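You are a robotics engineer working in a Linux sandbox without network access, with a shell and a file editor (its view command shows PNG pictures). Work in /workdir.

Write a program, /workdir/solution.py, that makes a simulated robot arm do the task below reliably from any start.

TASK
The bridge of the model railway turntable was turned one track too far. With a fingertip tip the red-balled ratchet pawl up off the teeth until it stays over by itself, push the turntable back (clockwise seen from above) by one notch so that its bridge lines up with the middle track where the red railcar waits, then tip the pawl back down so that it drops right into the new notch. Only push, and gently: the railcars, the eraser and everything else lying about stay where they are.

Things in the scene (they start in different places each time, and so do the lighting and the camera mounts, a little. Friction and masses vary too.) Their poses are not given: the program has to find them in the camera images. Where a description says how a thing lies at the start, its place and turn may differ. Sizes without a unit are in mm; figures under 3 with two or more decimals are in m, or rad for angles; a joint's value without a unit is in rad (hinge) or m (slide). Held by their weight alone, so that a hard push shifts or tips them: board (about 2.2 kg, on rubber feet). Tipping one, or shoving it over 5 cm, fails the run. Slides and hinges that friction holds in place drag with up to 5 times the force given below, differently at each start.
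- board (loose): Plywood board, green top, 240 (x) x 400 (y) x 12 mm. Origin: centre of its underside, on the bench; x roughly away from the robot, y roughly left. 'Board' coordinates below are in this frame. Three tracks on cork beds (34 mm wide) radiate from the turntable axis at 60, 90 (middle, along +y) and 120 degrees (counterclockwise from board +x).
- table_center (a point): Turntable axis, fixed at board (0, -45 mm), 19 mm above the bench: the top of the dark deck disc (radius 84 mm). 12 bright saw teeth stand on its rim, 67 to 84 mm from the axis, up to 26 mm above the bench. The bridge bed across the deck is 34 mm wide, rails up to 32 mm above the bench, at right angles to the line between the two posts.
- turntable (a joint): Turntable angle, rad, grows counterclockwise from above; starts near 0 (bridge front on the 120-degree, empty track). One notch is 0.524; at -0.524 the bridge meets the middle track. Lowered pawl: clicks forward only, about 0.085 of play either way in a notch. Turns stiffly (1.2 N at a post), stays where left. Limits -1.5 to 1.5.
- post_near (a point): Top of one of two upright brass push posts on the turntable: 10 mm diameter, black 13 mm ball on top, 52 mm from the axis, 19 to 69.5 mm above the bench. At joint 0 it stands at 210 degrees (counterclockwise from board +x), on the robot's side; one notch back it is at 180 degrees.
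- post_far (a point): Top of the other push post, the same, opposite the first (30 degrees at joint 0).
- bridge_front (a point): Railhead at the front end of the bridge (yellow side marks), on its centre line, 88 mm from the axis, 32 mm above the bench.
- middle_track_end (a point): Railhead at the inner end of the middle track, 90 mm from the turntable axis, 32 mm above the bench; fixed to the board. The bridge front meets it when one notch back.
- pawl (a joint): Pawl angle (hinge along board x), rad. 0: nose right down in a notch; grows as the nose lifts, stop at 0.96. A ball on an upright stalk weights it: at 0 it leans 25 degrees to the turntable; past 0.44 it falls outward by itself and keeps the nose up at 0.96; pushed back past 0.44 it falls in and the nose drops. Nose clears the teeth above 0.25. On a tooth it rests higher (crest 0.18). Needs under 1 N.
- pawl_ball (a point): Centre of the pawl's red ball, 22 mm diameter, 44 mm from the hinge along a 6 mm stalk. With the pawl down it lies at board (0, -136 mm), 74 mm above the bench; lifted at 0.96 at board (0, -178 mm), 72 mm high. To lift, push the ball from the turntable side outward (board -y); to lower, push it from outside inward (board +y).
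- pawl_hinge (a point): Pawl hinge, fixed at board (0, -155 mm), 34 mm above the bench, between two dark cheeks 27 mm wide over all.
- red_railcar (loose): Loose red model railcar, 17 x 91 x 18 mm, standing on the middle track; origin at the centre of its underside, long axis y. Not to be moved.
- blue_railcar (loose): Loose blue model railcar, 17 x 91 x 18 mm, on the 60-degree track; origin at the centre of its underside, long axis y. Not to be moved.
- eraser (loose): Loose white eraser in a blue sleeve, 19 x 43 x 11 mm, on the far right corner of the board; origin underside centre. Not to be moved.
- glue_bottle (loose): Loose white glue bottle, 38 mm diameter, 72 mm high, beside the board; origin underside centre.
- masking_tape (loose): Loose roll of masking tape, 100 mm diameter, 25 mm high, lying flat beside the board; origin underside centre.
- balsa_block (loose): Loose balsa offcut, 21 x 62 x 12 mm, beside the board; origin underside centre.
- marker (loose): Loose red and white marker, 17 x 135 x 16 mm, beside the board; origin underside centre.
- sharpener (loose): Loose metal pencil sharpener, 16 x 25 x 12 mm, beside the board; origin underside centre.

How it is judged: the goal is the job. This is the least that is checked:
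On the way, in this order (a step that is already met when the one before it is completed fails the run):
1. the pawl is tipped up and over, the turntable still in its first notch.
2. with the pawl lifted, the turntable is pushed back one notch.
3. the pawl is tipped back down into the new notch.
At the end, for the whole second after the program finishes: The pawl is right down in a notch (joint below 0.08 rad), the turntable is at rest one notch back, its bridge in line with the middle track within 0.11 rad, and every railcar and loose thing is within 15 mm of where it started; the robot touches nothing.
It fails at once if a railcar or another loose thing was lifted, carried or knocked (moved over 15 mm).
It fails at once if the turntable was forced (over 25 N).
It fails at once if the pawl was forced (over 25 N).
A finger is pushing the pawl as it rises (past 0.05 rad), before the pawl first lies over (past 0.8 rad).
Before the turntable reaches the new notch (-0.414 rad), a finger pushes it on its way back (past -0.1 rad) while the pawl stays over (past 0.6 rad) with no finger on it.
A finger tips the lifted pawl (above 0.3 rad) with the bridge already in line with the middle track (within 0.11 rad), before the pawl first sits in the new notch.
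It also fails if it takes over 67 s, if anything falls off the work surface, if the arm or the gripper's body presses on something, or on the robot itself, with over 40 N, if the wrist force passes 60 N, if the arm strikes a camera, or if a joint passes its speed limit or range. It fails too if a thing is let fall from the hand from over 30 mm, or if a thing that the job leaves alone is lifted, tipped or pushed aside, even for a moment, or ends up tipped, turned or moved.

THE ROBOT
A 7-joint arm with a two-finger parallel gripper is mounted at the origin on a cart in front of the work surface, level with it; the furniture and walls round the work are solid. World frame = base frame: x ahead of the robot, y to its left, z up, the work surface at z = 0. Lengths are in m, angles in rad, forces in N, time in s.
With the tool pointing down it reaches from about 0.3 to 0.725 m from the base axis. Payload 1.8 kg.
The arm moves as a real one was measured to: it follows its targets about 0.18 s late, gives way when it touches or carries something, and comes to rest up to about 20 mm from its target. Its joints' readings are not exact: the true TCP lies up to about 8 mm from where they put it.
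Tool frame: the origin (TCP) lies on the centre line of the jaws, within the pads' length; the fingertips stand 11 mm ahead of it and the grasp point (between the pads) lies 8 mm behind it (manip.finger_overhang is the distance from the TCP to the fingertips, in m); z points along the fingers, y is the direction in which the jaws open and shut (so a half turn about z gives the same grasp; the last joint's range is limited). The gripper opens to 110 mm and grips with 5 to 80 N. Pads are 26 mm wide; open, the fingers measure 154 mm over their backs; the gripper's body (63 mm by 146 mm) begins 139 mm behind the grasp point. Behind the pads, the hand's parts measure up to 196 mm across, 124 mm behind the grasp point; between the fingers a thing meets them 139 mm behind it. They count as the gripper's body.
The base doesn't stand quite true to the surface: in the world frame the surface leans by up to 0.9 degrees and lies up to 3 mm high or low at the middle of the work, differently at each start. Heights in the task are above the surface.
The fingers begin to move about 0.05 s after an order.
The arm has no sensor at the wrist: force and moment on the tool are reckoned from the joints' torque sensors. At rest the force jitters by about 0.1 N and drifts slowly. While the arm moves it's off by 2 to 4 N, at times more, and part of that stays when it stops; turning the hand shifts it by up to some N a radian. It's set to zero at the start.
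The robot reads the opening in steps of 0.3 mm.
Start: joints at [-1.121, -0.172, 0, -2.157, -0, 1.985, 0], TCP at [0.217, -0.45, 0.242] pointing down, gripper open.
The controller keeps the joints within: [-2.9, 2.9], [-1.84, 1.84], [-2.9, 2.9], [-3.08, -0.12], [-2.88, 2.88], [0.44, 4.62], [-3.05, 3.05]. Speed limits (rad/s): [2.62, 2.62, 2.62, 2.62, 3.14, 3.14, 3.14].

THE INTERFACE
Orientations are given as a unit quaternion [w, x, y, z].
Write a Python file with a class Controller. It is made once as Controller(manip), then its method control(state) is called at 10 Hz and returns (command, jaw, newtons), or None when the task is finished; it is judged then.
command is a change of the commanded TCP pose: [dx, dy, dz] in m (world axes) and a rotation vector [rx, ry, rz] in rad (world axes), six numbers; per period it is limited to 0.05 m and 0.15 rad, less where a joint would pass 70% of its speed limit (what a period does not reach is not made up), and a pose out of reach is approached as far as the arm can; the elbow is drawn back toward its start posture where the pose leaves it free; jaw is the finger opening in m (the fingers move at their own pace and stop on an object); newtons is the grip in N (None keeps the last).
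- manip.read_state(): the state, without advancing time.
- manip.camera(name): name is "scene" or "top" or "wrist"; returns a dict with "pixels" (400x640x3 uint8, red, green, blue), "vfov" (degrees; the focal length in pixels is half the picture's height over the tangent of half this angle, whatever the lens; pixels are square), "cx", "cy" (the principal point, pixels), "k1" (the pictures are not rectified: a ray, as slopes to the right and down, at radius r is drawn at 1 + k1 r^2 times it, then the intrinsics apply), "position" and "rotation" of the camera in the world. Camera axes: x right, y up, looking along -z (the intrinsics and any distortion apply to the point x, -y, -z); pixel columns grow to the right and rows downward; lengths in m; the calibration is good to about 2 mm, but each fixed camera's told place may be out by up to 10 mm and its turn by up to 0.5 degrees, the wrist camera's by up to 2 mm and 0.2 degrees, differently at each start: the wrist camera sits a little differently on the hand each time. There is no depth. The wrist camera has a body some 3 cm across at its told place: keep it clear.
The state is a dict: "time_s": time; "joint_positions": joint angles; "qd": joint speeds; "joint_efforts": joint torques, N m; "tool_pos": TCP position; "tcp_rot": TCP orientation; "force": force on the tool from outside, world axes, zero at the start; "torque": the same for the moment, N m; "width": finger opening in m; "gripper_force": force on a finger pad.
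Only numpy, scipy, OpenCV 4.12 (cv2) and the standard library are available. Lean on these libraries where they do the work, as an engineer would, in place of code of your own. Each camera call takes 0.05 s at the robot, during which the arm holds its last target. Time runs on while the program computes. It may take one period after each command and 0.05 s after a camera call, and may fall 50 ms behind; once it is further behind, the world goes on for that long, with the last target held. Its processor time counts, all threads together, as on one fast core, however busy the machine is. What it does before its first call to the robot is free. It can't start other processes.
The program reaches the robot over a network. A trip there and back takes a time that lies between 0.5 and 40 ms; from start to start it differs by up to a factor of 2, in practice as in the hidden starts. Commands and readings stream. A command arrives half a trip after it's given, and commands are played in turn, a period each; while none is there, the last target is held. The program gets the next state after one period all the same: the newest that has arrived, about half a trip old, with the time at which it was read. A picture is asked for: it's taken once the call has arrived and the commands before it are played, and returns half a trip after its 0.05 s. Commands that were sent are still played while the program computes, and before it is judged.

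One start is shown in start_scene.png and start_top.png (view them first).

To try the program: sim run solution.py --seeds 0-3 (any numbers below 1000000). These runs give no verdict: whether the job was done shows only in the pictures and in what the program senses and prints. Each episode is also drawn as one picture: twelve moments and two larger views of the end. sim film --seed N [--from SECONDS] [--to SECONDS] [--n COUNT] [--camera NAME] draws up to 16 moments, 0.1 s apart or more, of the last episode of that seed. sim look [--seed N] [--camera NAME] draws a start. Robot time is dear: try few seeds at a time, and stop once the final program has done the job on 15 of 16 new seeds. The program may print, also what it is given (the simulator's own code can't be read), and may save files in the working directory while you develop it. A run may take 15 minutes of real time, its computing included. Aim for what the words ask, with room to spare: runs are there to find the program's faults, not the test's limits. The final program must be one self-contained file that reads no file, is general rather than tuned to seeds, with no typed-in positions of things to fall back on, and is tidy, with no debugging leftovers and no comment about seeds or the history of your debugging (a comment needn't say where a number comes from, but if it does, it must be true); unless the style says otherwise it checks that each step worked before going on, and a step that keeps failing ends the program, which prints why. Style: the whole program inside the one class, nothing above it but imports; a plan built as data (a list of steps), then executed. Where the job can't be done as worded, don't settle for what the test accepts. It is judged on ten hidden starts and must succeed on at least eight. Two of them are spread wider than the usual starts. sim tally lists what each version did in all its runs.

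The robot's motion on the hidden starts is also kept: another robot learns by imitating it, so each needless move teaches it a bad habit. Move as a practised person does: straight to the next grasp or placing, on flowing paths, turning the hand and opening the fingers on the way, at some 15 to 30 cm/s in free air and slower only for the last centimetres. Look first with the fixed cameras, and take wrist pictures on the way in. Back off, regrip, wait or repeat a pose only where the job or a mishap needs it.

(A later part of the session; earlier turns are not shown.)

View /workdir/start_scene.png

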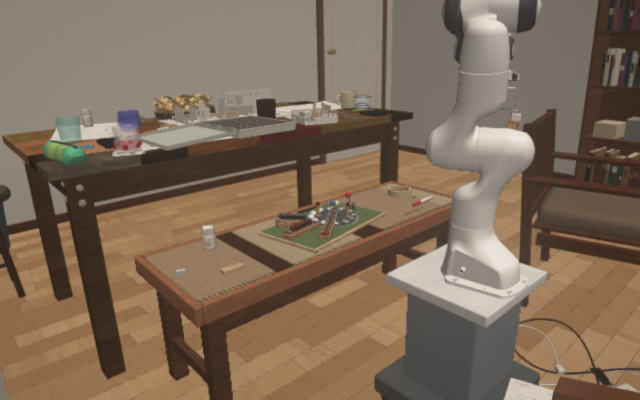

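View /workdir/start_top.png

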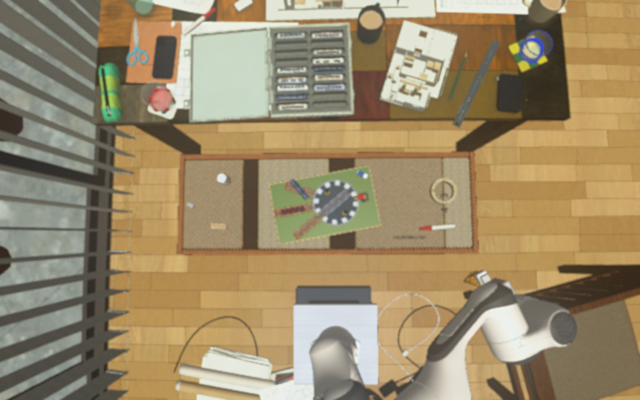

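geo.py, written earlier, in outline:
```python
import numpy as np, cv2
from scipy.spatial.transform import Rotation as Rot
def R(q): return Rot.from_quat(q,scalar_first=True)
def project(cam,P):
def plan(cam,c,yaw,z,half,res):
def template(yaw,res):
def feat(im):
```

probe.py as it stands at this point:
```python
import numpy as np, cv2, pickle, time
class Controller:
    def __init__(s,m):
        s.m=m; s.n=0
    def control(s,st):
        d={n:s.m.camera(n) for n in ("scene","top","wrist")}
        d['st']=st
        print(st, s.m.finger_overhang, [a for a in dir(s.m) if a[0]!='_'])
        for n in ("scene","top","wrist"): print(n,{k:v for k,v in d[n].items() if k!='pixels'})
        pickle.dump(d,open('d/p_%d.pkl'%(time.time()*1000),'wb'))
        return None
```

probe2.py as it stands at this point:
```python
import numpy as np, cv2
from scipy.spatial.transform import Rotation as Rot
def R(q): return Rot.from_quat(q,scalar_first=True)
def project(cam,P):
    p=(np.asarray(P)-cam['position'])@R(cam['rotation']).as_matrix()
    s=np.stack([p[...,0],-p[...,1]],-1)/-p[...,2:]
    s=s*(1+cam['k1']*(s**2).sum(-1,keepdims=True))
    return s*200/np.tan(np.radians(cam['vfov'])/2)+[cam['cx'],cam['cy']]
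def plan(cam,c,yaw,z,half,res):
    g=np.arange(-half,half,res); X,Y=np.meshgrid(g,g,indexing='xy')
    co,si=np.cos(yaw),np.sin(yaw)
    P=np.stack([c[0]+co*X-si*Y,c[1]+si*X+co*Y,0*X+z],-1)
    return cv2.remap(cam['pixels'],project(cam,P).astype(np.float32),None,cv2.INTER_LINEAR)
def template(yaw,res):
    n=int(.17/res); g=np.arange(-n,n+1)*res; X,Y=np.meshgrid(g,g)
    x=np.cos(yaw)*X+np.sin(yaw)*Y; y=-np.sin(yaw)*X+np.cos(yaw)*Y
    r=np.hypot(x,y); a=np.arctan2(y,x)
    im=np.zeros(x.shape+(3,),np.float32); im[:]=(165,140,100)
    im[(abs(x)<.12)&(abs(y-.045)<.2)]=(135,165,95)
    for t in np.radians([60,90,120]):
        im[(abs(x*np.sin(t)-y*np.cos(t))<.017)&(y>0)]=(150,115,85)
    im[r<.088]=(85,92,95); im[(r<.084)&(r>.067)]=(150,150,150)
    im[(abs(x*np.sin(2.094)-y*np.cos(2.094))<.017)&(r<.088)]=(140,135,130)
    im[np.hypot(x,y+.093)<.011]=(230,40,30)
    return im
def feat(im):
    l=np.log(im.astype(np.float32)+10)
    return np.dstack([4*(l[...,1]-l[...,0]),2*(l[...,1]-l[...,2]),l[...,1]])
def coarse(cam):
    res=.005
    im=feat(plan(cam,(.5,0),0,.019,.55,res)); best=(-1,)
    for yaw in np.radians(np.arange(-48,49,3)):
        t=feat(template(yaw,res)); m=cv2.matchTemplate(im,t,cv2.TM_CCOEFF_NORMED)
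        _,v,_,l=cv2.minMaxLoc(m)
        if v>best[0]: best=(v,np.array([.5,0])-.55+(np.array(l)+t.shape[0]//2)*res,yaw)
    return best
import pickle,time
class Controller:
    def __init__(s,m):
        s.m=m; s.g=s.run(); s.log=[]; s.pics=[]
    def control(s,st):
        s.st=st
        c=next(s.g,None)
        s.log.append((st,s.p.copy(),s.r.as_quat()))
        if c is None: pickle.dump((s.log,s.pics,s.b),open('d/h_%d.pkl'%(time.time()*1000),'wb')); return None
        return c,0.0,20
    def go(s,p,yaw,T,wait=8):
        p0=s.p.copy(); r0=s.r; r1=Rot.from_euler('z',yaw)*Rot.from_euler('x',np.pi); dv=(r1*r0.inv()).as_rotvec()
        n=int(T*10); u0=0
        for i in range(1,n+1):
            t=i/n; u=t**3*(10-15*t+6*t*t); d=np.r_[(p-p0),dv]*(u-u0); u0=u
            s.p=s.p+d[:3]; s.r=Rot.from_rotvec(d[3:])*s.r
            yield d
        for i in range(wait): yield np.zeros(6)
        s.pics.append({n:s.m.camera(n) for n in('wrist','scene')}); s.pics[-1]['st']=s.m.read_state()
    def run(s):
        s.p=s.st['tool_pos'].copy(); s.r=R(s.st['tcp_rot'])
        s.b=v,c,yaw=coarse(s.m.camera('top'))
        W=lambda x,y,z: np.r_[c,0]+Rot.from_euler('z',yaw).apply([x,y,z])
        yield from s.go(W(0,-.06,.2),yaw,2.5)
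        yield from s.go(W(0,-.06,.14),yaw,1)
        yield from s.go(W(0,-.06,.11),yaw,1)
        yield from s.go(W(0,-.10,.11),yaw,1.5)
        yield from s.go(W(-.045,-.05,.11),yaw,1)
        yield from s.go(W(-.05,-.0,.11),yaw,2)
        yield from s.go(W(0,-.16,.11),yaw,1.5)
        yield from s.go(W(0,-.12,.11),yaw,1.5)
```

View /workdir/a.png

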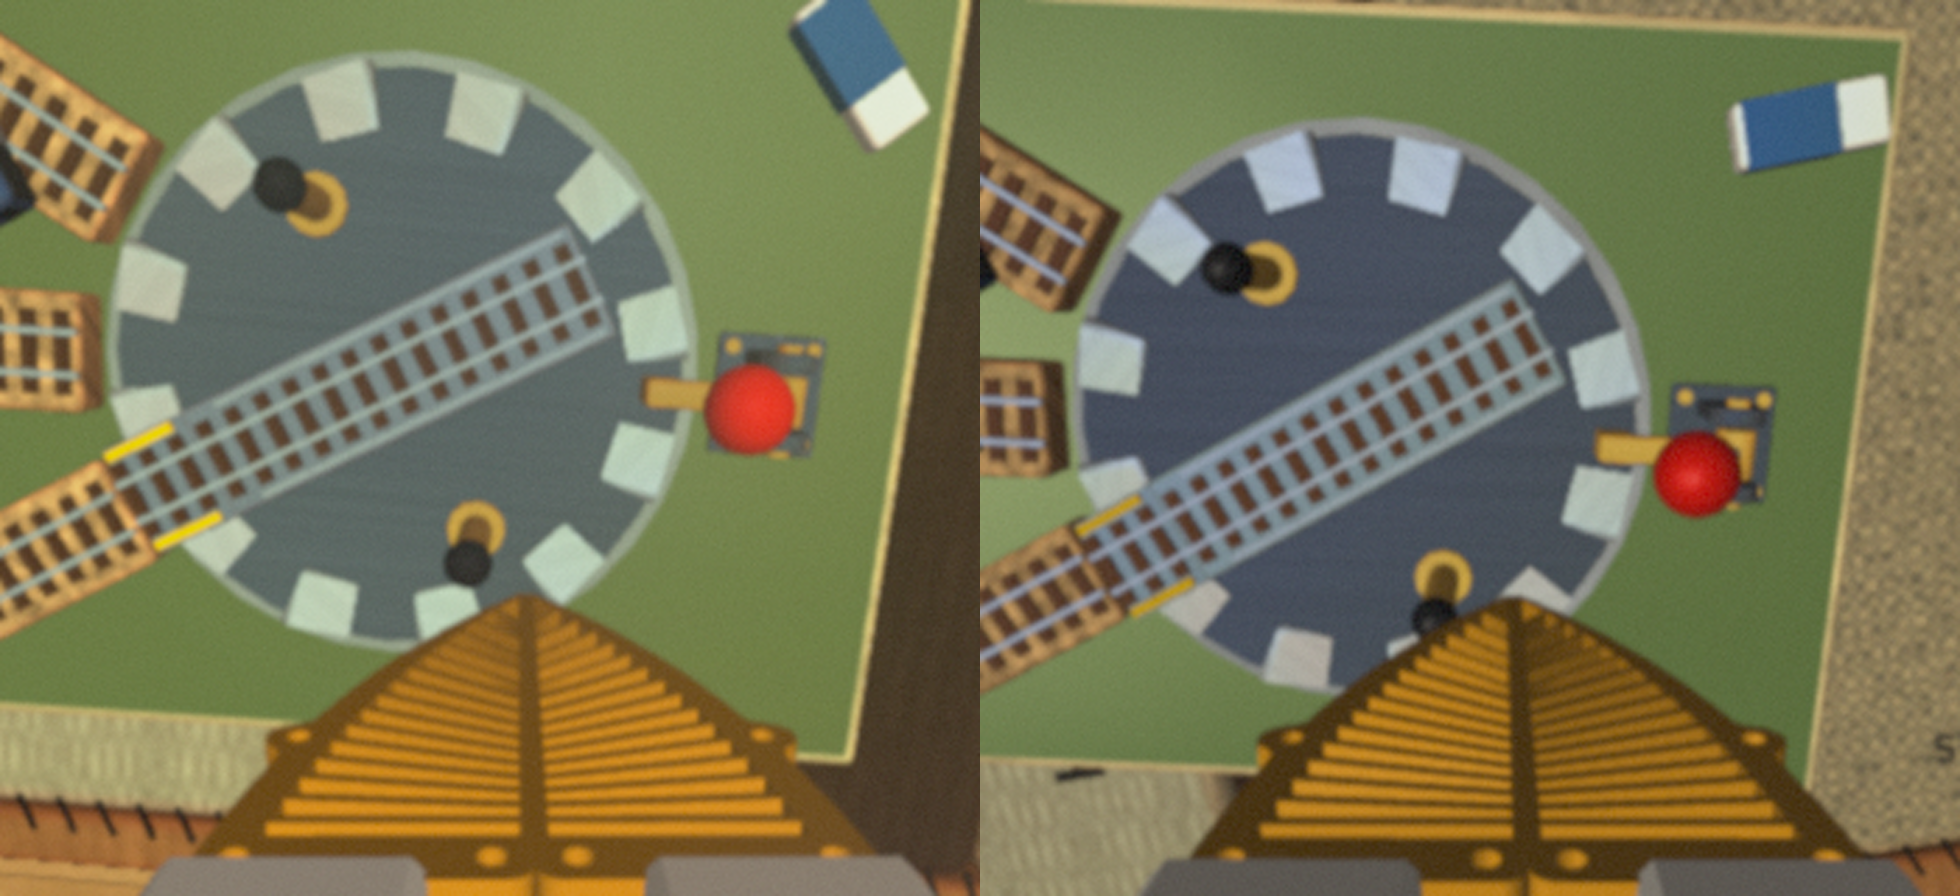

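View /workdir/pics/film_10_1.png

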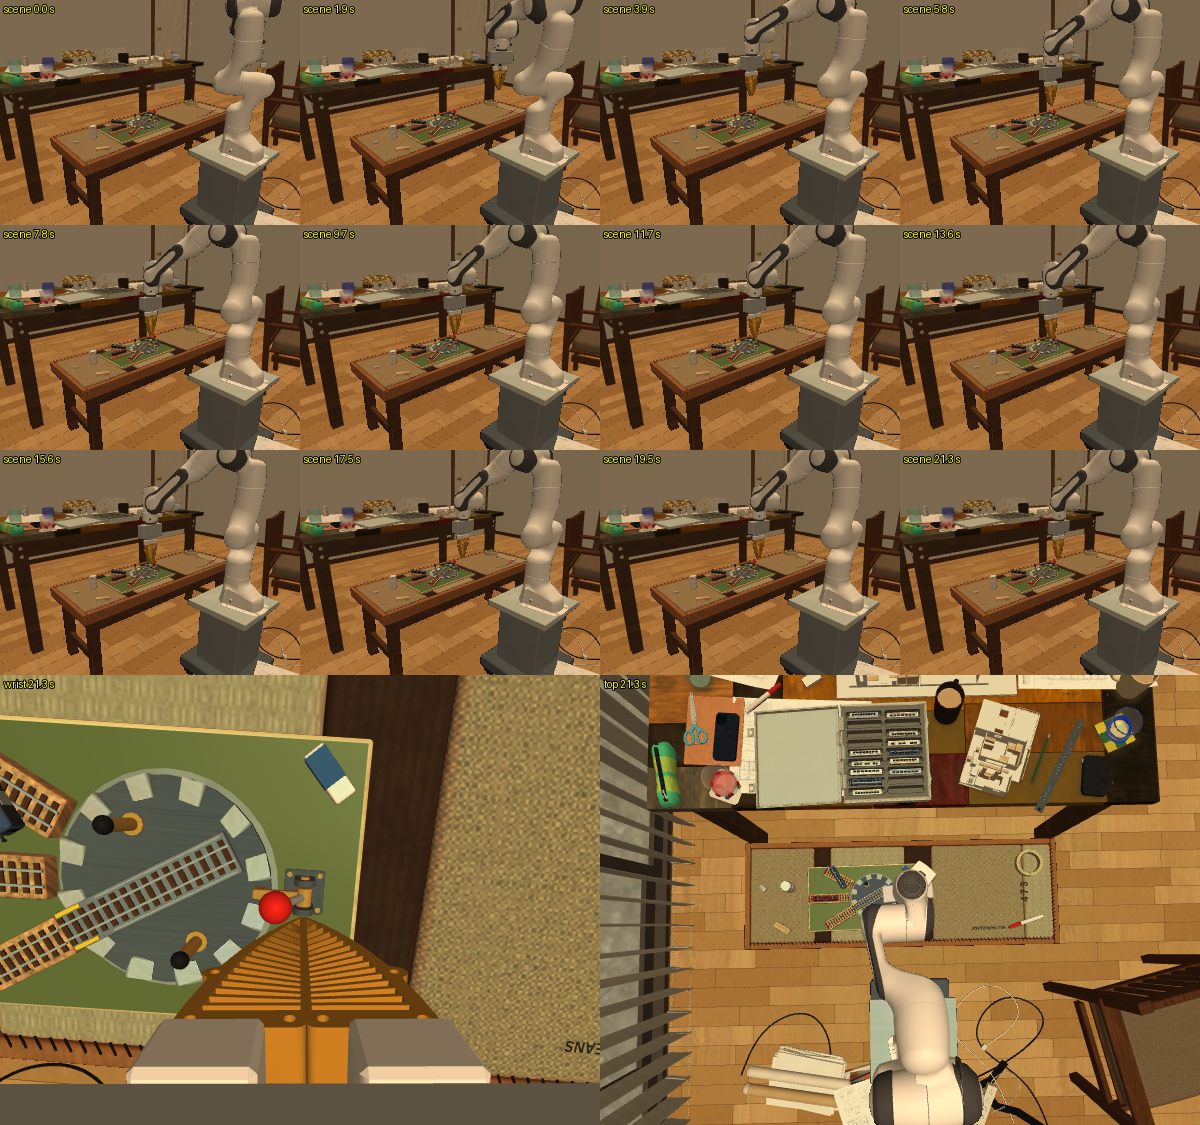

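```bash
cd /workdir; cat > cal.py <<'E'
import pickle,glob,cv2,numpy as np
from geo import *
from scipy.optimize import least_squares
from scipy.ndimage import map_coordinates
np.set_printoptions(precision=2,suppress=True,linewidth=170)
def seg(a,b,n,ins):
    t=(np.arange(n)+1)/(n+1); p=np.outer(1-t,a)+np.outer(t,b); return p,np.tile(ins,(n,1))
def rz(a,p): return Rot.from_euler('z',a).apply(p)
# shape: inset, tooth centre angle, half width, z cw side, z ccw side, r_in, bed z
def model(q,sh,cam):
    ins,ta,hw,z0,z1,ri,zb=sh; E=[]
    def add(pn,ch,a=0): E.append((rz(a,pn[0]),rz(a,pn[1]),np.full(len(pn[0]),ch)))
    X=120-ins;y0=-155+ins;y1=245-ins
    add(seg((X,y0,12),(X,60,12),20,(-1,0,0)),1);add(seg((-X,y0,12),(-X,100,12),20,(1,0,0)),1);add(seg((-X,y0,12),(X,y0,12),20,(0,1,0)),1)
    for k in range(12):
        a=q[6]+np.radians(30*k+ta)
        if k not in(3,4):
            add(seg((ri,-hw,z0),(ri,hw,z1),3,(1,0,0)),0,a);add(seg((ri,-hw,z0),(83,-hw,z0),3,(0,1,0)),0,a);add(seg((ri,hw,z1),(83,hw,z1),3,(0,-1,0)),0,a)
        if k not in (3,8): add(seg((83.9,-6,19),(83.9,6,19),3,(1,0,0)),0,a+np.radians(15))
    for s in(-1,1): add(seg((-60,17*s,zb),(55,17*s,zb),10,(0,-s,0)),0,q[6]+np.radians(120))
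    t=np.arange(16)*np.pi/8; ring=np.c_[np.cos(t),np.sin(t),0*t]
    Rb=Rot.from_euler('xyz',[q[4],q[5],q[3]]); eye=Rb.inv().apply(cam['position']*1000-q[:3])
    for c,r,ch,sg in((rz(q[6]+np.radians(30),[52,0,63]),6.5,0,1),(rz(q[6]+np.radians(210),[52,0,63]),6.5,0,1),(np.array([0,-110+44*np.sin(.436-q[7]),34+44*np.cos(.436-q[7])]),11,2,-1)):
        u=Rot.align_vectors([eye-c],[[0,0,1]])[0].apply(ring); add((c+r*u,sg*u),ch)
    P,N,C=[np.concatenate(x) for x in zip(*E)]
    return project(cam,(Rb.apply(P)+q[:3])/1000),project(cam,(Rb.apply(P+N)+q[:3])/1000),C
def chans(cam):
    l=np.log(cv2.GaussianBlur(cam['pixels'].astype(np.float32),(0,0),.7)+10); f=np.exp(l)
    return np.stack([f.mean(2)/100,4*(f[...,1]-f[...,0])/100,(f[...,0]-f[...,1])/100])
def search(ch,q,sh,cam,w):
    a,b,C=model(q,sh,cam); n=b-a; n/=np.linalg.norm(n,axis=1)[:,None]
    s=np.arange(-w,w+.1,.25); pts=a[:,None]+s[None,:,None]*n[:,None]
    v=map_coordinates(ch,[np.broadcast_to(C[:,None],pts.shape[:2]),pts[...,1],pts[...,0]],order=1)
    g=v[:,8:]-v[:,:-8]; k=g.argmax(1)
    ok=(g.max(1)>.08)&(k>0)&(k<g.shape[1]-1)&(a[:,1]<203+.5*abs(a[:,0]-318))&(a[:,1]>5)&(a[:,0]>5)&(a[:,0]<635)
    return a+s[k+4][:,None]*n,n,ok
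sh0=np.array([2,15,9,23,23,67,28.])
data=[]
for f in sorted(glob.glob('d/h_*')):
    log,pics,b=pickle.load(open(f,'rb'))
    q=None
    for p in pics:
        cam=p['wrist']; ch=chans(cam)
        if q is None:
            res=.002; im=feat(plan(cam,b[1],b[2],.019,.15,res)); t=feat(template(0,res))[30:-30,30:-30]
            _,v,_,l=cv2.minMaxLoc(cv2.matchTemplate(im,t,cv2.TM_CCOEFF_NORMED)); d=(np.array(l)+t.shape[0]//2)*res-.15
            q=np.r_[1000*(np.r_[b[1],0]+rz(b[2],[*d,0])),b[2],0,0,0,0]; print(v,d)
        for w in(9,6,4):
            m,n,ok=search(ch,q,sh0,cam,w)
            q=least_squares(lambda q:np.r_[((model(q,sh0,cam)[0]-m)*n).sum(1)[ok],q[4:6]/.005],q,loss='cauchy',f_scale=.7,x_scale=[1,1,1]+[.01]*5,max_nfev=6).x
        data.append([cam,ch,q])
sh=sh0
for it in range(4):
    S=[search(ch,q,sh,cam,4) for cam,ch,q in data]
    # joint shape refinement by eliminating each pose
    A=[];B=[];keep=[]
    for (cam,ch,q),(m,n,ok) in zip(data,S):
        fun=lambda z:np.r_[((model(z[:8],z[8:],cam)[0]-m)*n).sum(1)[ok],z[4:6]/.01]
        z=np.r_[q,sh];r=fun(z);J=np.array([(fun(z+1e-5*e)-r)/1e-5 for e in np.eye(15)]).T;w=1/np.sqrt(1+(r/.6)**2);J*=w[:,None];r=r*w
        Pi=np.linalg.pinv(J[:,:8]);A.append(J[:,8:]-J[:,:8]@Pi@J[:,8:]);B.append(r-J[:,:8]@Pi@r);keep.append((Pi,J,r,ok.sum()))
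    d=-np.linalg.lstsq(np.vstack(A),np.concatenate(B))[0];sh=sh+d
    for D,(Pi,J,r,k) in zip(data,keep): D[2]=D[2]-Pi@(r+J[:,8:]@d)
    print(sh,np.concatenate(B).std())
for D,k in zip(data,keep): print(D[2][:3],D[2][3:]*100,k[3])
o=[]
for cam,ch,q in data[4::8]:
    m,n,ok=search(ch,q,sh,cam,4);a=model(q,sh,cam)[0]
    im=cv2.resize(cam['pixels'][...,::-1],None,fx=3,fy=3,interpolation=cv2.INTER_CUBIC)
    for x,k in zip(a,ok): cv2.circle(im,tuple(int(v) for v in x*3+1.5),2,(255,0,255) if k else (255,255,0),-1)
    o.append(im[:900,450:1440])
cv2.imwrite('a.png',np.hstack(o))
E
python3 cal.py
```

View /workdir/a.png

```text
0.37549835443496704 [ 0.   -0.02]
0.38188809156417847 [-0.02 -0.01]
[ 2.87 15.09  9.27 24.53 20.94 66.53 24.51] 0.35342594140129563
[ 3.12 15.09  9.34 24.95 20.26 66.4  23.78] 0.313269658296932
[ 3.21 15.09  9.36 25.07 20.02 66.37 23.73] 0.30512493746245617
[ 3.24 15.09  9.38 25.15 19.93 66.36 23.84] 0.30324354183541885
[536.   130.73   1.34] [ 0.33 -1.36 -0.5  -1.91  1.72] 193
[535.13 132.2    1.68] [ 0.31 -1.22 -0.05 -1.65  1.66] 172
[534.66 132.88   2.11] [ 0.46 -1.25  0.1  -1.75  1.59] 164
[535.39 132.45   1.31] [ 0.32 -1.63 -0.43 -1.5   1.88] 167
[534.92 132.49   2.51] [ 0.44 -1.33 -0.27 -1.71  2.24] 201
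[534.31 133.03   3.14] [ 0.51 -0.91 -0.64 -1.85  1.74] 201
[535.98 132.03   0.87] [ 0.47 -1.87 -0.05 -1.67  1.71] 215
[535.54 132.39   1.36] [ 0.39 -1.63 -0.2  -1.72  3.55] 194
[544.67 -60.54  -2.73] [-24.33   0.05   0.45   2.05  -4.05] 44
[543.81 -59.03  -1.9 ] [-23.99   0.32   0.27   1.45  -4.18] 37
[543.55 -58.48  -1.97] [-23.86   0.37   0.1    1.37  -2.75] 34
[544.54 -58.37  -2.53] [-24.09  -0.25  -0.02   2.52  -5.43] 32
[544.52 -59.17  -1.08] [-23.81  -0.01  -0.15   1.82  -2.29] 44
[543.5  -58.79  -0.08] [-23.43   0.48  -1.2    1.71  -5.36] 44
[546.22 -58.7    0.3 ] [-23.1   -0.12   0.41   1.29  -2.66] 37
[545.21 -57.88  -0.74] [-23.88  -0.1   -0.01   2.45  -4.18] 29
```

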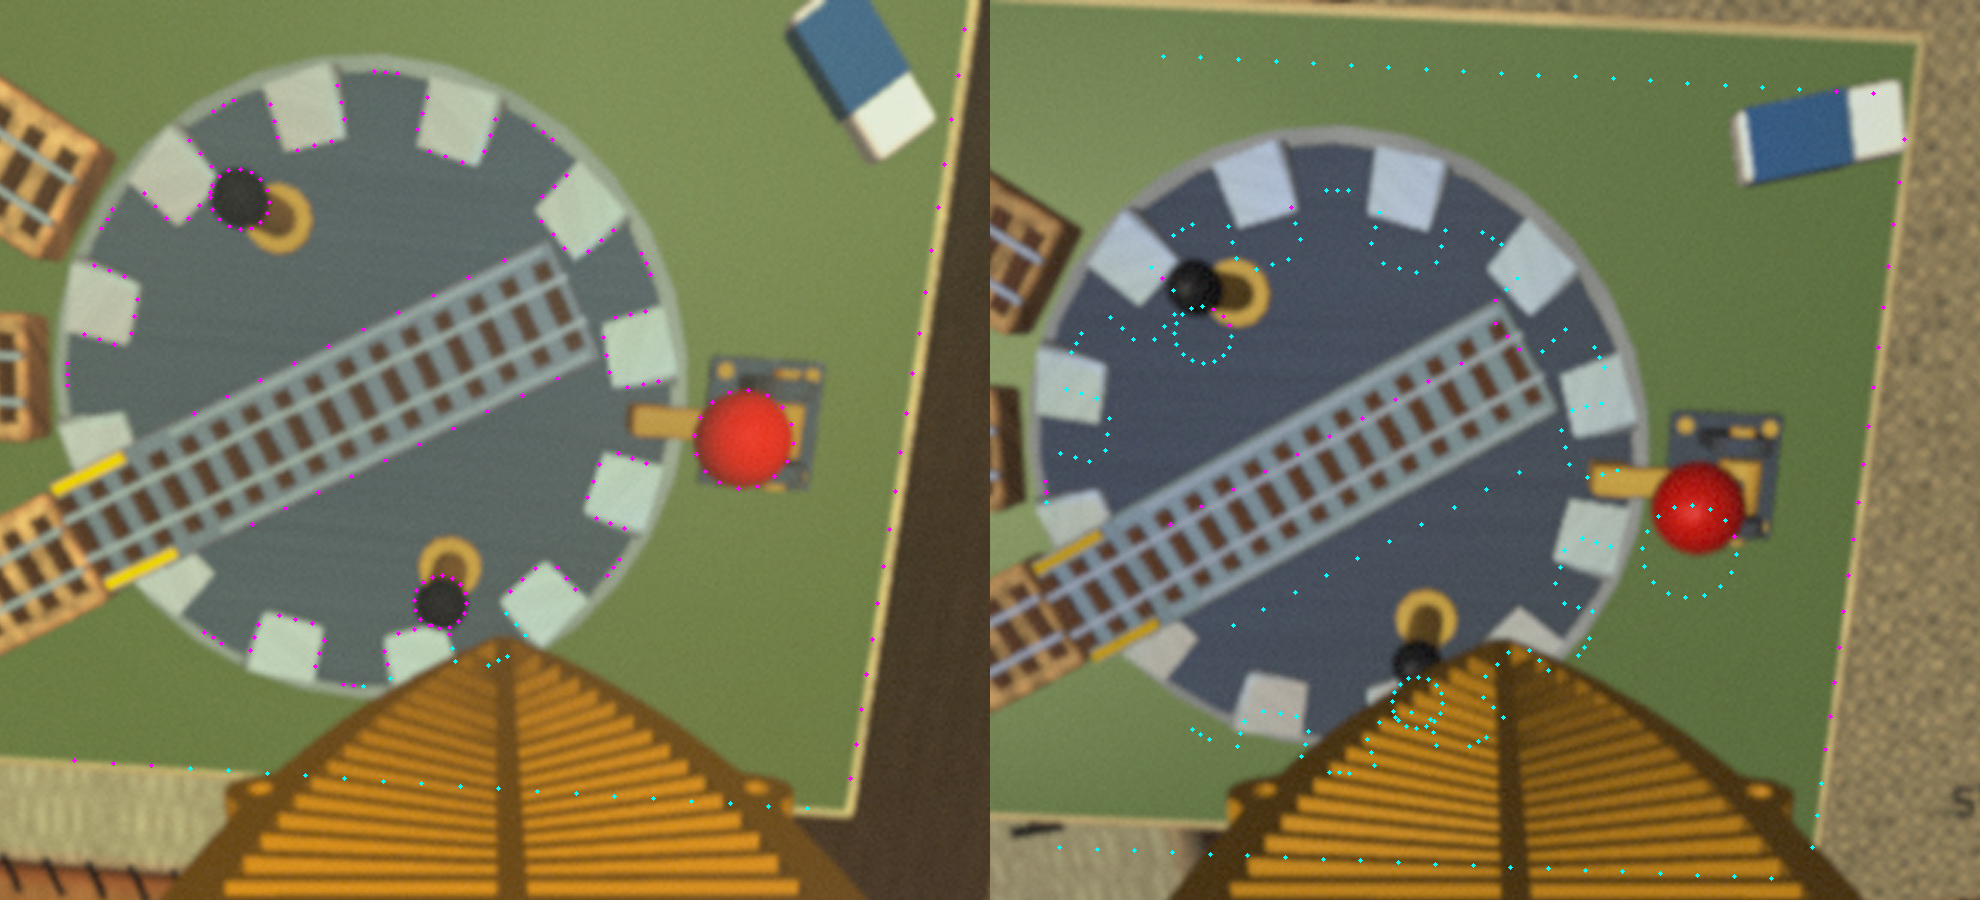

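```bash
cd /workdir; cat > solution.py <<'E'
import cv2
import numpy as np
from scipy.interpolate import BSpline
from scipy.ndimage import map_coordinates
from scipy.optimize import least_squares
from scipy.spatial.transform import Rotation


class Controller:
    """Lifts the pawl, pushes the turntable back one notch and lowers the pawl again.

    The hand points down with its fingers shut and pushes with their broad backs. The top
    camera finds the board roughly; an edge model fitted to wrist pictures then gives the
    board's pose and the angles of turntable and pawl.

    Lengths are in mm. The "deck frame" has the board's axes, with its origin on the bench
    under the turntable axis. A waypoint is (x, y, z, speed) of the fingertip in that frame.
    """

    class Mishap(Exception):
        """A step did not work and may be tried again."""

    # The mechanism, in the deck frame.
    NOTCH = np.pi / 6
    HINGE_Y, HINGE_Z = -110.0, 34.0
    STALK, STALK_LEAN, BALL_RADIUS = 44.0, np.radians(25), 11.0
    PAWL_SEATED, PAWL_OVER, PAWL_STOP = 0.08, 0.8, 0.96
    POST_ORBIT, POST_Z, POST_RADIUS = 52.0, 63.0, 6.5
    NEAR_POST, FAR_POST, BRIDGE = np.radians([210, 30, 120])

    # The shut fingers form a wedge: half its thickness at the tip, its growth, half its width.
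    WEDGE_TIP, WEDGE_SLOPE, WEDGE_SIDE = 2.5, 0.35, 13.0
    GRIP = 15.0

    # Motion.
    PERIOD = 0.1
    FAST, BRISK, NEAR, PUSH = 280.0, 170.0, 90.0, 40.0
    ACCELERATION = 500.0
    ARM_DELAYS = np.array([0.08, 0.18, 0.28])
    CLEAR_Z = 110.0
    STAND_OFF = 16.0
    FORCE_LIMIT = 15.0
    IN_LINE = 0.035
    TRIES = 3

    # Picture channels in which edges are sought, and parts of the edge model.
    BRIGHT, GREEN, RED = range(3)
    BOARD, ROTOR, BALL = range(3)
    MAP_STEP = 5.0

    def __init__(self, manip):
        self.manip = manip
        self.overhang = 1000 * manip.finger_overhang
        self.templates = [(yaw, self.colour_features(self.sketch(yaw)))
                          for yaw in np.radians(np.arange(-45, 46, 3))]
        self.build_edge_model()
        self.plan = [
            dict(name="find the board", act=self.find_board, check=None),
            dict(name="reach over the turntable", act=self.reach, check=self.pawl_is_down),
            dict(name="tip the pawl over", act=self.lift_pawl, check=self.pawl_is_over),
            dict(name="push the turntable back", act=self.turn_back, check=self.bridge_is_in_line),
            dict(name="tip the pawl down", act=self.lower_pawl, check=self.job_is_done),
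        ]
        self.script = self.execute()

    def control(self, state):
        self.state = state
        command = next(self.script, None)
        return None if command is None else (command, 0.0, self.GRIP)

    # ------------------------------------------------------------------ the plan

    def execute(self):
        """Run the plan, checking each step and repeating one that did not work."""
        self.start_motion()
        for step in self.plan:
            for attempt in range(self.TRIES):
                try:
                    yield from step["act"](attempt > 0)
                    if step["check"]:
                        yield from self.confirm(step["check"])
                    break
                except self.Mishap as mishap:
                    print(f"Could not {step['name']}: {mishap}.")
            else:
                print(f"Giving up after {self.TRIES} tries to {step['name']}.")
                if self.pose is not None:
                    yield from self.follow([self.above(self.here())], guarded=False)
                return
        print(f"Done: turntable at {self.turn:.3f} rad, pawl at {self.pawl:.3f} rad.")

    def confirm(self, check):
        """Look until the check holds, allowing a falling pawl a moment to land."""
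        for _ in range(4):
            if self.look() and check():
                return
            yield from self.hold()
        if not self.seen:
            raise self.Mishap("the wrist camera does not make out the turntable")
        raise self.Mishap(f"turntable at {self.turn:.3f} rad, pawl at {self.pawl:.3f} rad")

    def pawl_is_down(self):
        return self.pawl < self.STALK_LEAN

    def pawl_is_over(self):
        return self.pawl > self.PAWL_OVER

    def bridge_is_in_line(self):
        return abs(self.turn + self.NOTCH) < self.IN_LINE

    def job_is_done(self):
        return self.pawl < self.PAWL_SEATED and abs(self.turn + self.NOTCH) < 0.09

    def find_board(self, again):
        """Match a coloured sketch of the board to the top view, mapped onto the bench."""
        if again:
            yield from self.hold()
        xs = np.arange(130.0, 920.0, self.MAP_STEP)
        ys = np.arange(-550.0, 550.0, self.MAP_STEP)
        camera = self.picture("top")
        grid = np.dstack([*np.meshgrid(xs, ys), np.full((len(ys), len(xs)), 19.0)])
        bench = self.colour_features(cv2.remap(
            camera["pixels"], self.project(camera, grid).astype(np.float32), None, cv2.INTER_LINEAR))
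        matches = []
        for yaw, template in self.templates:
            _, score, _, corner = cv2.minMaxLoc(cv2.matchTemplate(bench, template, cv2.TM_CCOEFF_NORMED))
            column, row = np.add(corner, len(template) // 2)
            matches.append((score, xs[column], ys[row], yaw))
        score, x, y, yaw = max(matches)
        if score < 0.45:
            raise self.Mishap(f"nothing in the top view looks like it (match {score:.2f})")
        self.pose = np.array([x, y, 0.0, 0.0, 0.0, yaw])
        self.anchor = self.pose.copy()

    def reach(self, again):
        """Swing in over the spot where the lifting stroke starts, looking on the way."""
        x, y = self.pawl_stroke(0.0, 0.7)[0][:2]
        if again:
            yield from self.follow([(x, y, self.CLEAR_Z + 60, self.NEAR)])
            yield from self.settle(5.0)
            return
        yield from self.follow([(x, y, self.CLEAR_Z + 70, self.FAST), (x, y, self.CLEAR_Z, self.NEAR)],
                               end_speed=self.NEAR, turn_hand=True, look_within=60.0)

    def lift_pawl(self, again):
        stroke = self.pawl_stroke(0.0, 0.8 if again else 0.7)
        yield from self.follow((self.overhead(stroke[0]) if again else []) + stroke)
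        yield from self.settle(4.0)

    def turn_back(self, again):
        """Push the near post round, measuring on the way where the finger meets it."""
        goal = -self.NOTCH
        sense = np.sign(self.turn - goal)
        lead = sense * self.wedge_reach(self.POST_RADIUS, 15.0)

        def behind_post(turn, speed, gap=0.0):
            x, y, z = self.post(self.NEAR_POST + turn)
            return x, y - lead - sense * gap, z - 13.0, speed

        start = behind_post(self.turn, self.NEAR, self.STAND_OFF)
        if again:
            path = self.overhead(start)
        else:
            _, y, z = self.here()
            path = [(start[0], y, z + 4.0, self.BRISK)]
        path += [start, behind_post(self.turn, self.PUSH)]
        if abs(self.turn - goal) > 0.3:
            path.append(behind_post(goal + sense * 0.13, self.PUSH))
        yield from self.follow(path, end_speed=self.PUSH / 2)
        for _ in range(4):
            before = self.turn
            if not self.look():
                raise self.Mishap("the wrist camera does not make out the turntable")
            if sense * (self.turn - goal) < 0.7 * self.IN_LINE:
                return
            if abs(self.turn - before) > 0.02:
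                lead = self.post(self.NEAR_POST + self.turn)[1] - self.tip_seen[1]
            yield from self.follow([behind_post(goal, self.PUSH / 2)])
            yield from self.settle(1.0, axis=1)

    def lower_pawl(self, again):
        """Go round the ball, tip it inward and lift the hand clear."""
        stroke = self.pawl_stroke(self.PAWL_STOP, 0.18 if again else 0.24)
        if again:
            path = self.overhead(stroke[0])
        else:
            x, y, _ = self.here()
            _, far, z, _ = stroke[0]
            path = [(x, y - 30.0, z, self.BRISK), (x, far - 6.0, z, self.BRISK)]
        yield from self.follow(path + stroke)
        yield from self.settle(4.0)
        x, y, _ = self.here()
        yield from self.follow([self.above((x, y - 8.0))])

    # ------------------------------------------------------------------ geometry

    def ball(self, pawl):
        lean = self.STALK_LEAN - pawl
        return np.array([0.0, self.HINGE_Y + self.STALK * np.sin(lean),
                         self.HINGE_Z + self.STALK * np.cos(lean)])

    def post(self, bearing):
        return np.array([self.POST_ORBIT * np.cos(bearing), self.POST_ORBIT * np.sin(bearing), self.POST_Z])

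    def wedge_reach(self, radius, height):
        """Level distance from the fingers' centre line to a ball they touch this far above their tip."""
        return self.WEDGE_TIP + self.WEDGE_SLOPE * height + radius / np.hypot(1.0, self.WEDGE_SLOPE)

    def pawl_stroke(self, start, end):
        """Waypoints that tip the pawl between two angles.

        The finger rises with the ball, so that friction on its sloping back cannot jam the
        pawl, and so that it stays above the pawl's nose.
        """
        sense = np.sign(start - end)
        stroke = []
        for pawl, depth in zip(np.linspace(start, end, 3), (14.0, 10.0, 7.0)):
            x, y, z = self.ball(pawl)
            stroke.append((x, y - sense * self.wedge_reach(self.BALL_RADIUS, depth + 3.6), z - depth, self.PUSH))
        x, y, z, _ = stroke[0]
        return [(x, y - sense * self.STAND_OFF, z, 0.6 * self.NEAR)] + stroke

    def above(self, point):
        return point[0], point[1], self.CLEAR_Z, self.NEAR

    def overhead(self, point):
        """Waypoints that rise clear of everything and come down on a point."""
        up, over = self.above(self.here()), self.above(point)
        return [up, up, over, over, point]

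    @staticmethod
    def rotation(quaternion):
        return Rotation.from_quat(quaternion, scalar_first=True)

    @staticmethod
    def to_world(pose, points):
        return Rotation.from_euler("xyz", pose[3:6]).apply(points) + pose[:3]

    @staticmethod
    def to_deck(pose, points):
        return Rotation.from_euler("xyz", pose[3:6]).apply(points - pose[:3], inverse=True)

    # ------------------------------------------------------------------ motion

    def start_motion(self):
        self.hand = self.rotation(self.state["tcp_rot"])
        self.reference = self.fingertip()
        self.commanded = self.reference.copy()
        self.history = [(self.state["time_s"], *self.commanded)]
        self.trim = np.zeros(3)
        self.speed = 0.0
        self.pose, self.turn, self.pawl, self.seen = None, 0.0, 0.0, False
        self.calibrate_wrist()

    def fingertip(self):
        """The fingertip in the world, by the joints' readings."""
        return 1000 * self.state["tool_pos"] + self.rotation(self.state["tcp_rot"]).apply([0, 0, self.overhang])

    def here(self):
        return self.to_deck(self.anchor, self.reference)

    def advance(self, point, spin=np.zeros(3)):
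        """Command one period toward a deck point, making up for the arm's sag and friction."""
        self.anchor += 0.4 * (self.pose - self.anchor)
        self.reference = self.to_world(self.anchor, point)
        change = np.clip(self.reference + self.trim - self.commanded, -40.0, 40.0)
        self.commanded = self.commanded + change
        self.hand = Rotation.from_rotvec(spin) * self.hand
        yield np.r_[change / 1000, spin]
        now = self.state["time_s"]
        self.history = self.history[-10:] + [(now, *self.commanded)]
        times, *axes = np.transpose(self.history)
        past = np.array([np.interp(now - self.ARM_DELAYS, times, axis) for axis in axes])
        if np.linalg.norm(past[:, 0] - past[:, -1]) < 1.5 * self.NEAR * np.ptp(self.ARM_DELAYS):
            shortfall = past.mean(axis=1) - self.fingertip()
            self.trim = np.clip(self.trim + 0.3 * (shortfall - self.trim), -25.0, 25.0)

    def hold(self):
        self.speed = 0.0
        if self.pose is None:
            yield np.zeros(6)
        else:
            yield from self.advance(self.here())

    def guard(self):
        force = np.linalg.norm(self.state["force"] - self.free_force)
        if force > self.FORCE_LIMIT:
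            self.speed = 0.0
            raise self.Mishap(f"the finger met {force:.0f} N")

    def settle(self, tolerance, axis=slice(None)):
        """Let the lagging arm catch up with its reference."""
        for _ in range(12):
            if np.linalg.norm((self.to_deck(self.anchor, self.fingertip()) - self.here())[axis]) < tolerance:
                return
            yield from self.hold()
            self.guard()

    def timed_path(self, waypoints, end_speed):
        """A smooth curve guided by the waypoints: one point and distance left per period."""
        corners = np.array([(*self.here(), waypoints[0][3]), *waypoints])
        degree = min(2, len(corners) - 1)
        knots = np.r_[[0] * degree, np.linspace(0, 1, len(corners) - degree + 1), [1] * degree]
        curve = BSpline(knots, corners, degree)(np.linspace(0, 1, 300))
        points, speeds = curve[:, :3], curve[:, 3]
        along = np.r_[0, np.cumsum(np.linalg.norm(np.diff(points, axis=0), axis=1) + 1e-6)]
        speeds[0], speeds[-1] = self.speed, end_speed
        gained = 2 * self.ACCELERATION * np.abs(along[:, None] - along)
        speeds = np.sqrt((speeds ** 2 + gained).min(axis=1))
        times = np.r_[0, np.cumsum(2 * np.diff(along) / (speeds[1:] + speeds[:-1]))]
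        ticks = np.linspace(0, times[-1], int(np.ceil(times[-1] / self.PERIOD)) + 1)[1:]
        path = np.transpose([np.interp(ticks, times, axis) for axis in points.T])
        return path, along[-1] - np.interp(ticks, times, along)

    def follow(self, waypoints, end_speed=0.0, turn_hand=False, look_within=0.0, guarded=True):
        """Move along the waypoints, if asked squaring the hand to the board and looking once on the way."""
        path, left = self.timed_path(waypoints, end_speed)
        self.free_force = self.state["force"]
        spins = np.zeros((len(path), 3))
        if turn_hand:
            square = Rotation.from_euler("xz", [np.pi, self.pose[5]])
            shares = np.sin(np.pi * np.arange(1, len(path) + 1) / (len(path) + 1)) ** 2
            spins = np.outer(shares / shares.sum(), (square * self.hand.inv()).as_rotvec())
        for point, distance, spin in zip(path, left, spins):
            yield from self.advance(point, spin)
            if guarded:
                self.guard()
            if distance < look_within:
                look_within = 0.0
                self.look()
        self.speed = end_speed

    # ------------------------------------------------------------------ cameras

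    def picture(self, name):
        camera = dict(self.manip.camera(name))
        camera["position"] = 1000 * np.asarray(camera["position"])
        camera["axes"] = self.rotation(camera["rotation"]).as_matrix()
        camera["focal"] = len(camera["pixels"]) / 2 / np.tan(np.radians(camera["vfov"]) / 2)
        return camera

    @staticmethod
    def project(camera, points):
        local = (points - camera["position"]) @ camera["axes"]
        slopes = local[..., :2] * (1, -1) / -local[..., 2:]
        slopes *= 1 + camera["k1"] * (slopes ** 2).sum(axis=-1, keepdims=True)
        return slopes * camera["focal"] + (camera["cx"], camera["cy"])

    def calibrate_wrist(self):
        """Find where the fingertip is to the wrist camera, and what the shut fingers hide."""
        camera = self.picture("wrist")
        tip = self.fingertip()
        self.tip_in_camera = (tip - camera["position"]) @ camera["axes"]
        back = 150.0
        half = self.WEDGE_TIP + self.WEDGE_SLOPE * back
        wedge = [(self.WEDGE_SIDE, y, z) for y, z in
                 ((-half, -back), (-self.WEDGE_TIP, 0), (self.WEDGE_TIP, 0), (half, -back))]
        outline = self.project(camera, tip + self.hand.apply(wedge)).astype(np.int32)
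        free = np.ones(camera["pixels"].shape[:2], np.uint8)
        cv2.fillConvexPoly(free, outline, 0)
        free[int(0.85 * len(free)):] = 0
        self.free_view = cv2.erode(free, np.ones((17, 17)), borderValue=0)

    @staticmethod
    def colour_features(image):
        """Log colour ratios and brightness, which a tinted light only offsets."""
        red, green, blue = cv2.split(np.log(image.astype(np.float32) + 10))
        return cv2.merge([4 * (green - red), 2 * (green - blue), green])

    def sketch(self, yaw):
        """The board from above, in rough colours, centred on the turntable axis."""
        span = np.arange(-34, 35) * self.MAP_STEP
        spot = (span + 1j * span[:, None]) * np.exp(-1j * yaw)

        def bed(bearing):
            return np.abs((spot * np.exp(-1j * bearing)).imag) < 17

        tracks = bed(np.pi / 3) | bed(np.pi / 2) | bed(2 * np.pi / 3)
        image = np.full(spot.shape + (3,), (165, 140, 100))
        for area, colour in (
                ((np.abs(spot.real) < 120) & (np.abs(spot.imag - 45) < 200), (135, 165, 95)),
                (tracks & (spot.imag > 0), (150, 115, 85)),
                (np.abs(spot) < 88, (85, 92, 95)),
                ((np.abs(spot) > 67) & (np.abs(spot) < 84), (150, 150, 150)),
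                (bed(self.BRIDGE) & (np.abs(spot) < 88), (140, 135, 130)),
                (np.abs(spot - 1j * self.ball(0.0)[1]) < self.BALL_RADIUS, (230, 40, 30))):
            image[area] = colour
        return image

    def build_edge_model(self):
        """Points on the board's edges, each with the direction in which its channel rises."""
        def line(start, end, count, rise, bearing=0.0):
            turn = Rotation.from_euler("z", bearing)
            points = np.linspace(start, end, count + 2)[1:-1]
            return turn.apply(points), turn.apply(np.tile(rise, (count, 1)))

        board = [line((117, -152, 12), (117, 60, 12), 20, (-1, 0, 0)),
                 line((-117, -152, 12), (-117, 100, 12), 20, (1, 0, 0)),
                 line((-117, -152, 12), (117, -152, 12), 20, (0, 1, 0))]
        rotor = [line((-60, 17 * side, 24), (55, 17 * side, 24), 12, (0, -side, 0), self.BRIDGE)
                 for side in (-1, 1)]
        for gap in np.arange(12) * self.NOTCH:
            tooth = gap + self.NOTCH / 2
            if abs(gap - self.BRIDGE) > self.NOTCH / 2:
                rotor.append(line((84, -6, 19), (84, 6, 19), 3, (1, 0, 0), gap))
            if abs(tooth - self.BRIDGE) > self.NOTCH:
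                rotor += [line((66.4, -9.4, 25.2), (66.4, 9.4, 20), 3, (1, 0, 0), tooth),
                          line((66.4, -9.4, 25.2), (83, -9.4, 25.2), 3, (0, 1, 0), tooth),
                          line((66.4, 9.4, 20), (83, 9.4, 20), 3, (0, -1, 0), tooth)]
        self.board_edges = np.concatenate(board, axis=1)
        self.rotor_edges = np.concatenate(rotor, axis=1)
        angles = np.linspace(0, 2 * np.pi, 20, endpoint=False)
        self.circle = np.c_[np.cos(angles), np.sin(angles)]
        counts = [len(self.board_edges[0]), len(self.rotor_edges[0]) + 2 * len(angles), len(angles)]
        self.edge_part = np.repeat([self.BOARD, self.ROTOR, self.BALL], counts)
        self.edge_channel = np.repeat([self.GREEN, self.BRIGHT, self.RED], counts)

    def edges(self, camera, guess):
        """Pixels and unit normals of the model's edges for (board pose, turntable, pawl)."""
        turn, pawl = guess[6:]
        axes = Rotation.from_euler("xyz", guess[3:6]).as_matrix()
        eye = (camera["position"] - guess[:3]) @ axes
        pieces = [self.board_edges, self.rotor_edges @ Rotation.from_rotvec([0, 0, turn]).as_matrix().T]
        for centre, radius, rise in ((self.post(self.NEAR_POST + turn), self.POST_RADIUS, 1),
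                                     (self.post(self.FAR_POST + turn), self.POST_RADIUS, 1),
                                     (self.ball(pawl), self.BALL_RADIUS, -1)):
            x, y, z = eye - centre
            across = np.array([[z, 0, -x], [-x * y, x * x + z * z, -y * z]])
            outward = self.circle @ (across / np.linalg.norm(across, axis=1, keepdims=True))
            pieces.append([centre + radius * outward, rise * outward])
        points, rises = np.concatenate(pieces, axis=1)
        pixels, beside = self.project(camera, np.array([points, points + rises]) @ axes.T + guess[:3])
        return pixels, (beside - pixels) / np.linalg.norm(beside - pixels, axis=1, keepdims=True)

    def visible(self, pixels):
        return map_coordinates(self.free_view, [pixels[..., 1], pixels[..., 0]], order=0) > 0

    def sample(self, channels, pixels, order=0):
        """Each edge's channel at pixels shaped (..., edge, 2)."""
        layer = np.broadcast_to(self.edge_channel, pixels.shape[:-1])
        return map_coordinates(channels, [layer, pixels[..., 1], pixels[..., 0]], order=order)

    def contrast(self, channels, pixels, normals):
        """How much each visible edge looks like one, within a few pixels."""
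        step = self.sample(channels, pixels + 3 * normals) - self.sample(channels, pixels - 3 * normals)
        return np.clip(step, -0.3, 0.3) * self.visible(pixels)

    def search(self, camera, channels, guess):
        """Bring a guess within a few pixels: the board's place if it is in doubt, then both joints."""
        if not self.seen:
            pixels, normals = self.edges(camera, guess)
            span = np.arange(-36.0, 37.0, 3.0)
            moves = np.array([(x, y, 0.0) for x in span for y in span])
            shifts = self.project(camera, guess[:3] + moves) - self.project(camera, guess[:3])
            guess[:3] += moves[self.contrast(channels, pixels + shifts[:, None], normals).sum(axis=1).argmax()]
        for index, part, values in ((6, self.ROTOR, np.arange(-0.8, 0.25, 0.035)),
                                    (7, self.BALL, np.linspace(0.0, self.PAWL_STOP, 17))):
            trials = np.tile(guess, (len(values), 1))
            trials[:, index] = values
            pixels, normals = np.stack([self.edges(camera, trial) for trial in trials], axis=1)
            guess = trials[self.contrast(channels, pixels, normals)[:, self.edge_part == part].sum(axis=1).argmax()]
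        return guess

    def refine(self, camera, channels, guess, reach):
        """Fit the model to the edges found within reach pixels; tell which edges agree and which show."""
        pixels, normals = self.edges(camera, guess)
        offsets = np.arange(-reach, reach + 0.1, 0.25)
        profiles = self.sample(channels, pixels + offsets[:, None, None] * normals, order=1)
        steps = profiles[8:] - profiles[:-8]
        best = steps.argmax(axis=0)
        shown = self.visible(pixels)
        found = shown & (steps.max(axis=0) > 0.08) & (best > 0) & (best < len(steps) - 1)
        targets = pixels + offsets[best + 4, None] * normals

        def misses(trial):
            return ((self.edges(camera, trial)[0] - targets) * normals).sum(axis=1)

        fit = least_squares(lambda trial: np.r_[misses(trial)[found], trial[3:5] / 0.01, 0.01 * (trial - guess)],
                            guess, loss="soft_l1", f_scale=0.5, x_scale=[1] * 3 + [0.01] * 5, max_nfev=4)
        return fit.x, found & (np.abs(misses(fit.x)) < 1.2), shown

    def look(self):
        """Measure the board's pose and both joints from a wrist picture; tell whether that worked."""
        camera = self.picture("wrist")
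        image = cv2.GaussianBlur(camera["pixels"].astype(np.float32), (0, 0), 0.7)
        red, green, blue = cv2.split(image / image.mean())
        channels = np.array([(red + green + blue) / 3, 4 * (green - red), red - green])
        guess = self.search(camera, channels, np.r_[self.pose, self.turn, self.pawl])
        for reach in (5, 3) if self.seen else (8, 5, 3):
            guess, agree, shown = self.refine(camera, channels, guess, reach)
        self.seen = (agree.sum() > max(70, 0.55 * shown.sum())
                     and agree[self.edge_part == self.BALL].sum() >= 5)
        if self.seen:
            self.pose, (self.turn, self.pawl) = guess[:6], guess[6:]
            self.tip_seen = self.to_deck(self.pose, camera["position"] + camera["axes"] @ self.tip_in_camera)
        return self.seen
E
cat > mkdev.py <<'E'
import sys
s=open('solution.py').read().replace('class Controller:','class Base:')
s+='''
import pickle,time
class Controller(Base):
    def __init__(s,m):
        super().__init__(m); s.log=[]; s.pics=[]
    def picture(s,n):
        s.cam=super().picture(n); return s.cam
    def refine(s,*a):
        s.last=super().refine(*a); return s.last
    def look(s):
        t=time.process_time(); r=super().look(); g,a,sh=s.last
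        tip=s.to_deck(g,s.cam["position"]+s.cam["axes"]@s.tip_in_camera)
        print('t%.2f ok%d %d/%d b%d pose'%(s.state['time_s'],r,a.sum(),sh.sum(),a[-20:].sum()),g[:3].round(1),g[3:6].round(3),'turn %.3f pawl %.3f tip'%(g[6],g[7]),tip.round(1),'trim',s.trim.round(1),'%dms'%(1000*(time.process_time()-t)))
        s.pics.append((s.cam,g,s.edges(s.cam,g)[0],a,sh)); return r
    def control(s,st):
        r=super().control(st)
        if s.pose is not None: s.log.append((st,s.here(),s.to_deck(s.anchor,s.fingertip()),s.trim.copy()))
        if r is None:
            n='d/r_%d_%d.pkl'%(s.pose[0],s.pose[1]); print(n); pickle.dump((s.log,s.pics),open(n,'wb'))
        return r
'''
if len(sys.argv)>1: s+=open(sys.argv[1]).read()
open('dev.py','w').write(s)
E
cat > show.py <<'E'
import sys,pickle,cv2,numpy as np
np.set_printoptions(precision=1,suppress=True,linewidth=150)
log,pics=pickle.load(open(sys.argv[1],'rb'))
if len(sys.argv)>2:
  for st,ref,tip,trim in log: print('%.2f'%st['time_s'],ref,tip,trim,st['force'])
o=[]
for cam,g,px,a,sh in pics[:9]:
    im=cam['pixels'][...,::-1].copy()
    for p,k,v in zip(px,a,sh):
        if v: cv2.circle(im,tuple(int(round(x)) for x in p),1,(255,0,255) if k else (255,255,0),-1)
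    o.append(im)
while len(o)%3: o.append(0*o[0])
cv2.imwrite('a.png',np.vstack([np.hstack(o[i:i+3]) for i in range(0,len(o),3)]))
E
python3 mkdev.py; sim run dev.py --seeds 0
```

```text
seed 0: ran (12.18 s, 0.38 s of it while the program computed)
  peaks (forces smoothed over 0.04 s; joint_speed as a share of its limit): {'wrist_N': 6.65, 'joint_speed': 0.18}
  printed:
    t2.17 ok1 243/254 b17 pose [ 500.5 -117.8    1.3] [-0.008 -0.007  0.021] turn 0.034 pawl 0.019 tip [-51.1 -94.  161.1] trim [ 2.3  3.  -0.5] 607ms
    t2.73 ok1 173/185 b15 pose [ 500.3 -116.5    1.9] [-0.006 -0.006  0.021] turn 0.037 pawl 0.019 tip [ -9.1 -59.5 129.2] trim [ 7.9 -0.9 -2.1] 67ms
    t4.89 ok1 155/169 b7 pose [ 500.6 -114.8    1.7] [-0.006 -0.011  0.023] turn 0.038 pawl 0.969 tip [   0.6 -105.3   68.4] trim [ 1.8 -2.2  2.1] 97ms
    t6.56 ok1 150/182 b14 pose [ 499.9 -114.9    3.8] [-0.009 -0.012  0.028] turn -0.161 pawl 0.997 tip [-50.7 -34.2  48.8] trim [-0.8 11.5  3.7] 94ms
    t7.03 ok1 158/182 b10 pose [ 500.  -115.     3.8] [-0.005 -0.012  0.028] turn -0.507 pawl 0.998 tip [-53.2 -15.8  50.5] trim [ 0.9 12.5  2.7] 64ms
    t7.03 ok1 162/181 b17 pose [ 500.  -115.     3.9] [-0.003 -0.008  0.024] turn -0.518 pawl 1.030 tip [-52.7 -14.6  50.4] trim [ 0.9 12.5  2.7] 128ms
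    t10.76 ok1 190/223 b9 pose [ 500.6 -115.7    1.8] [-0.008 -0.009  0.022] turn -0.540 pawl 0.038 tip [  -3.8 -119.1  103.8] trim [-6.3  2.8  9.9] 65ms
    Done: turntable at -0.540 rad, pawl at 0.038 rad.
    d/r_500_-115.pkl
seed 0 drawn, picture: /workdir/pics/film_11_0.png
1 run
```

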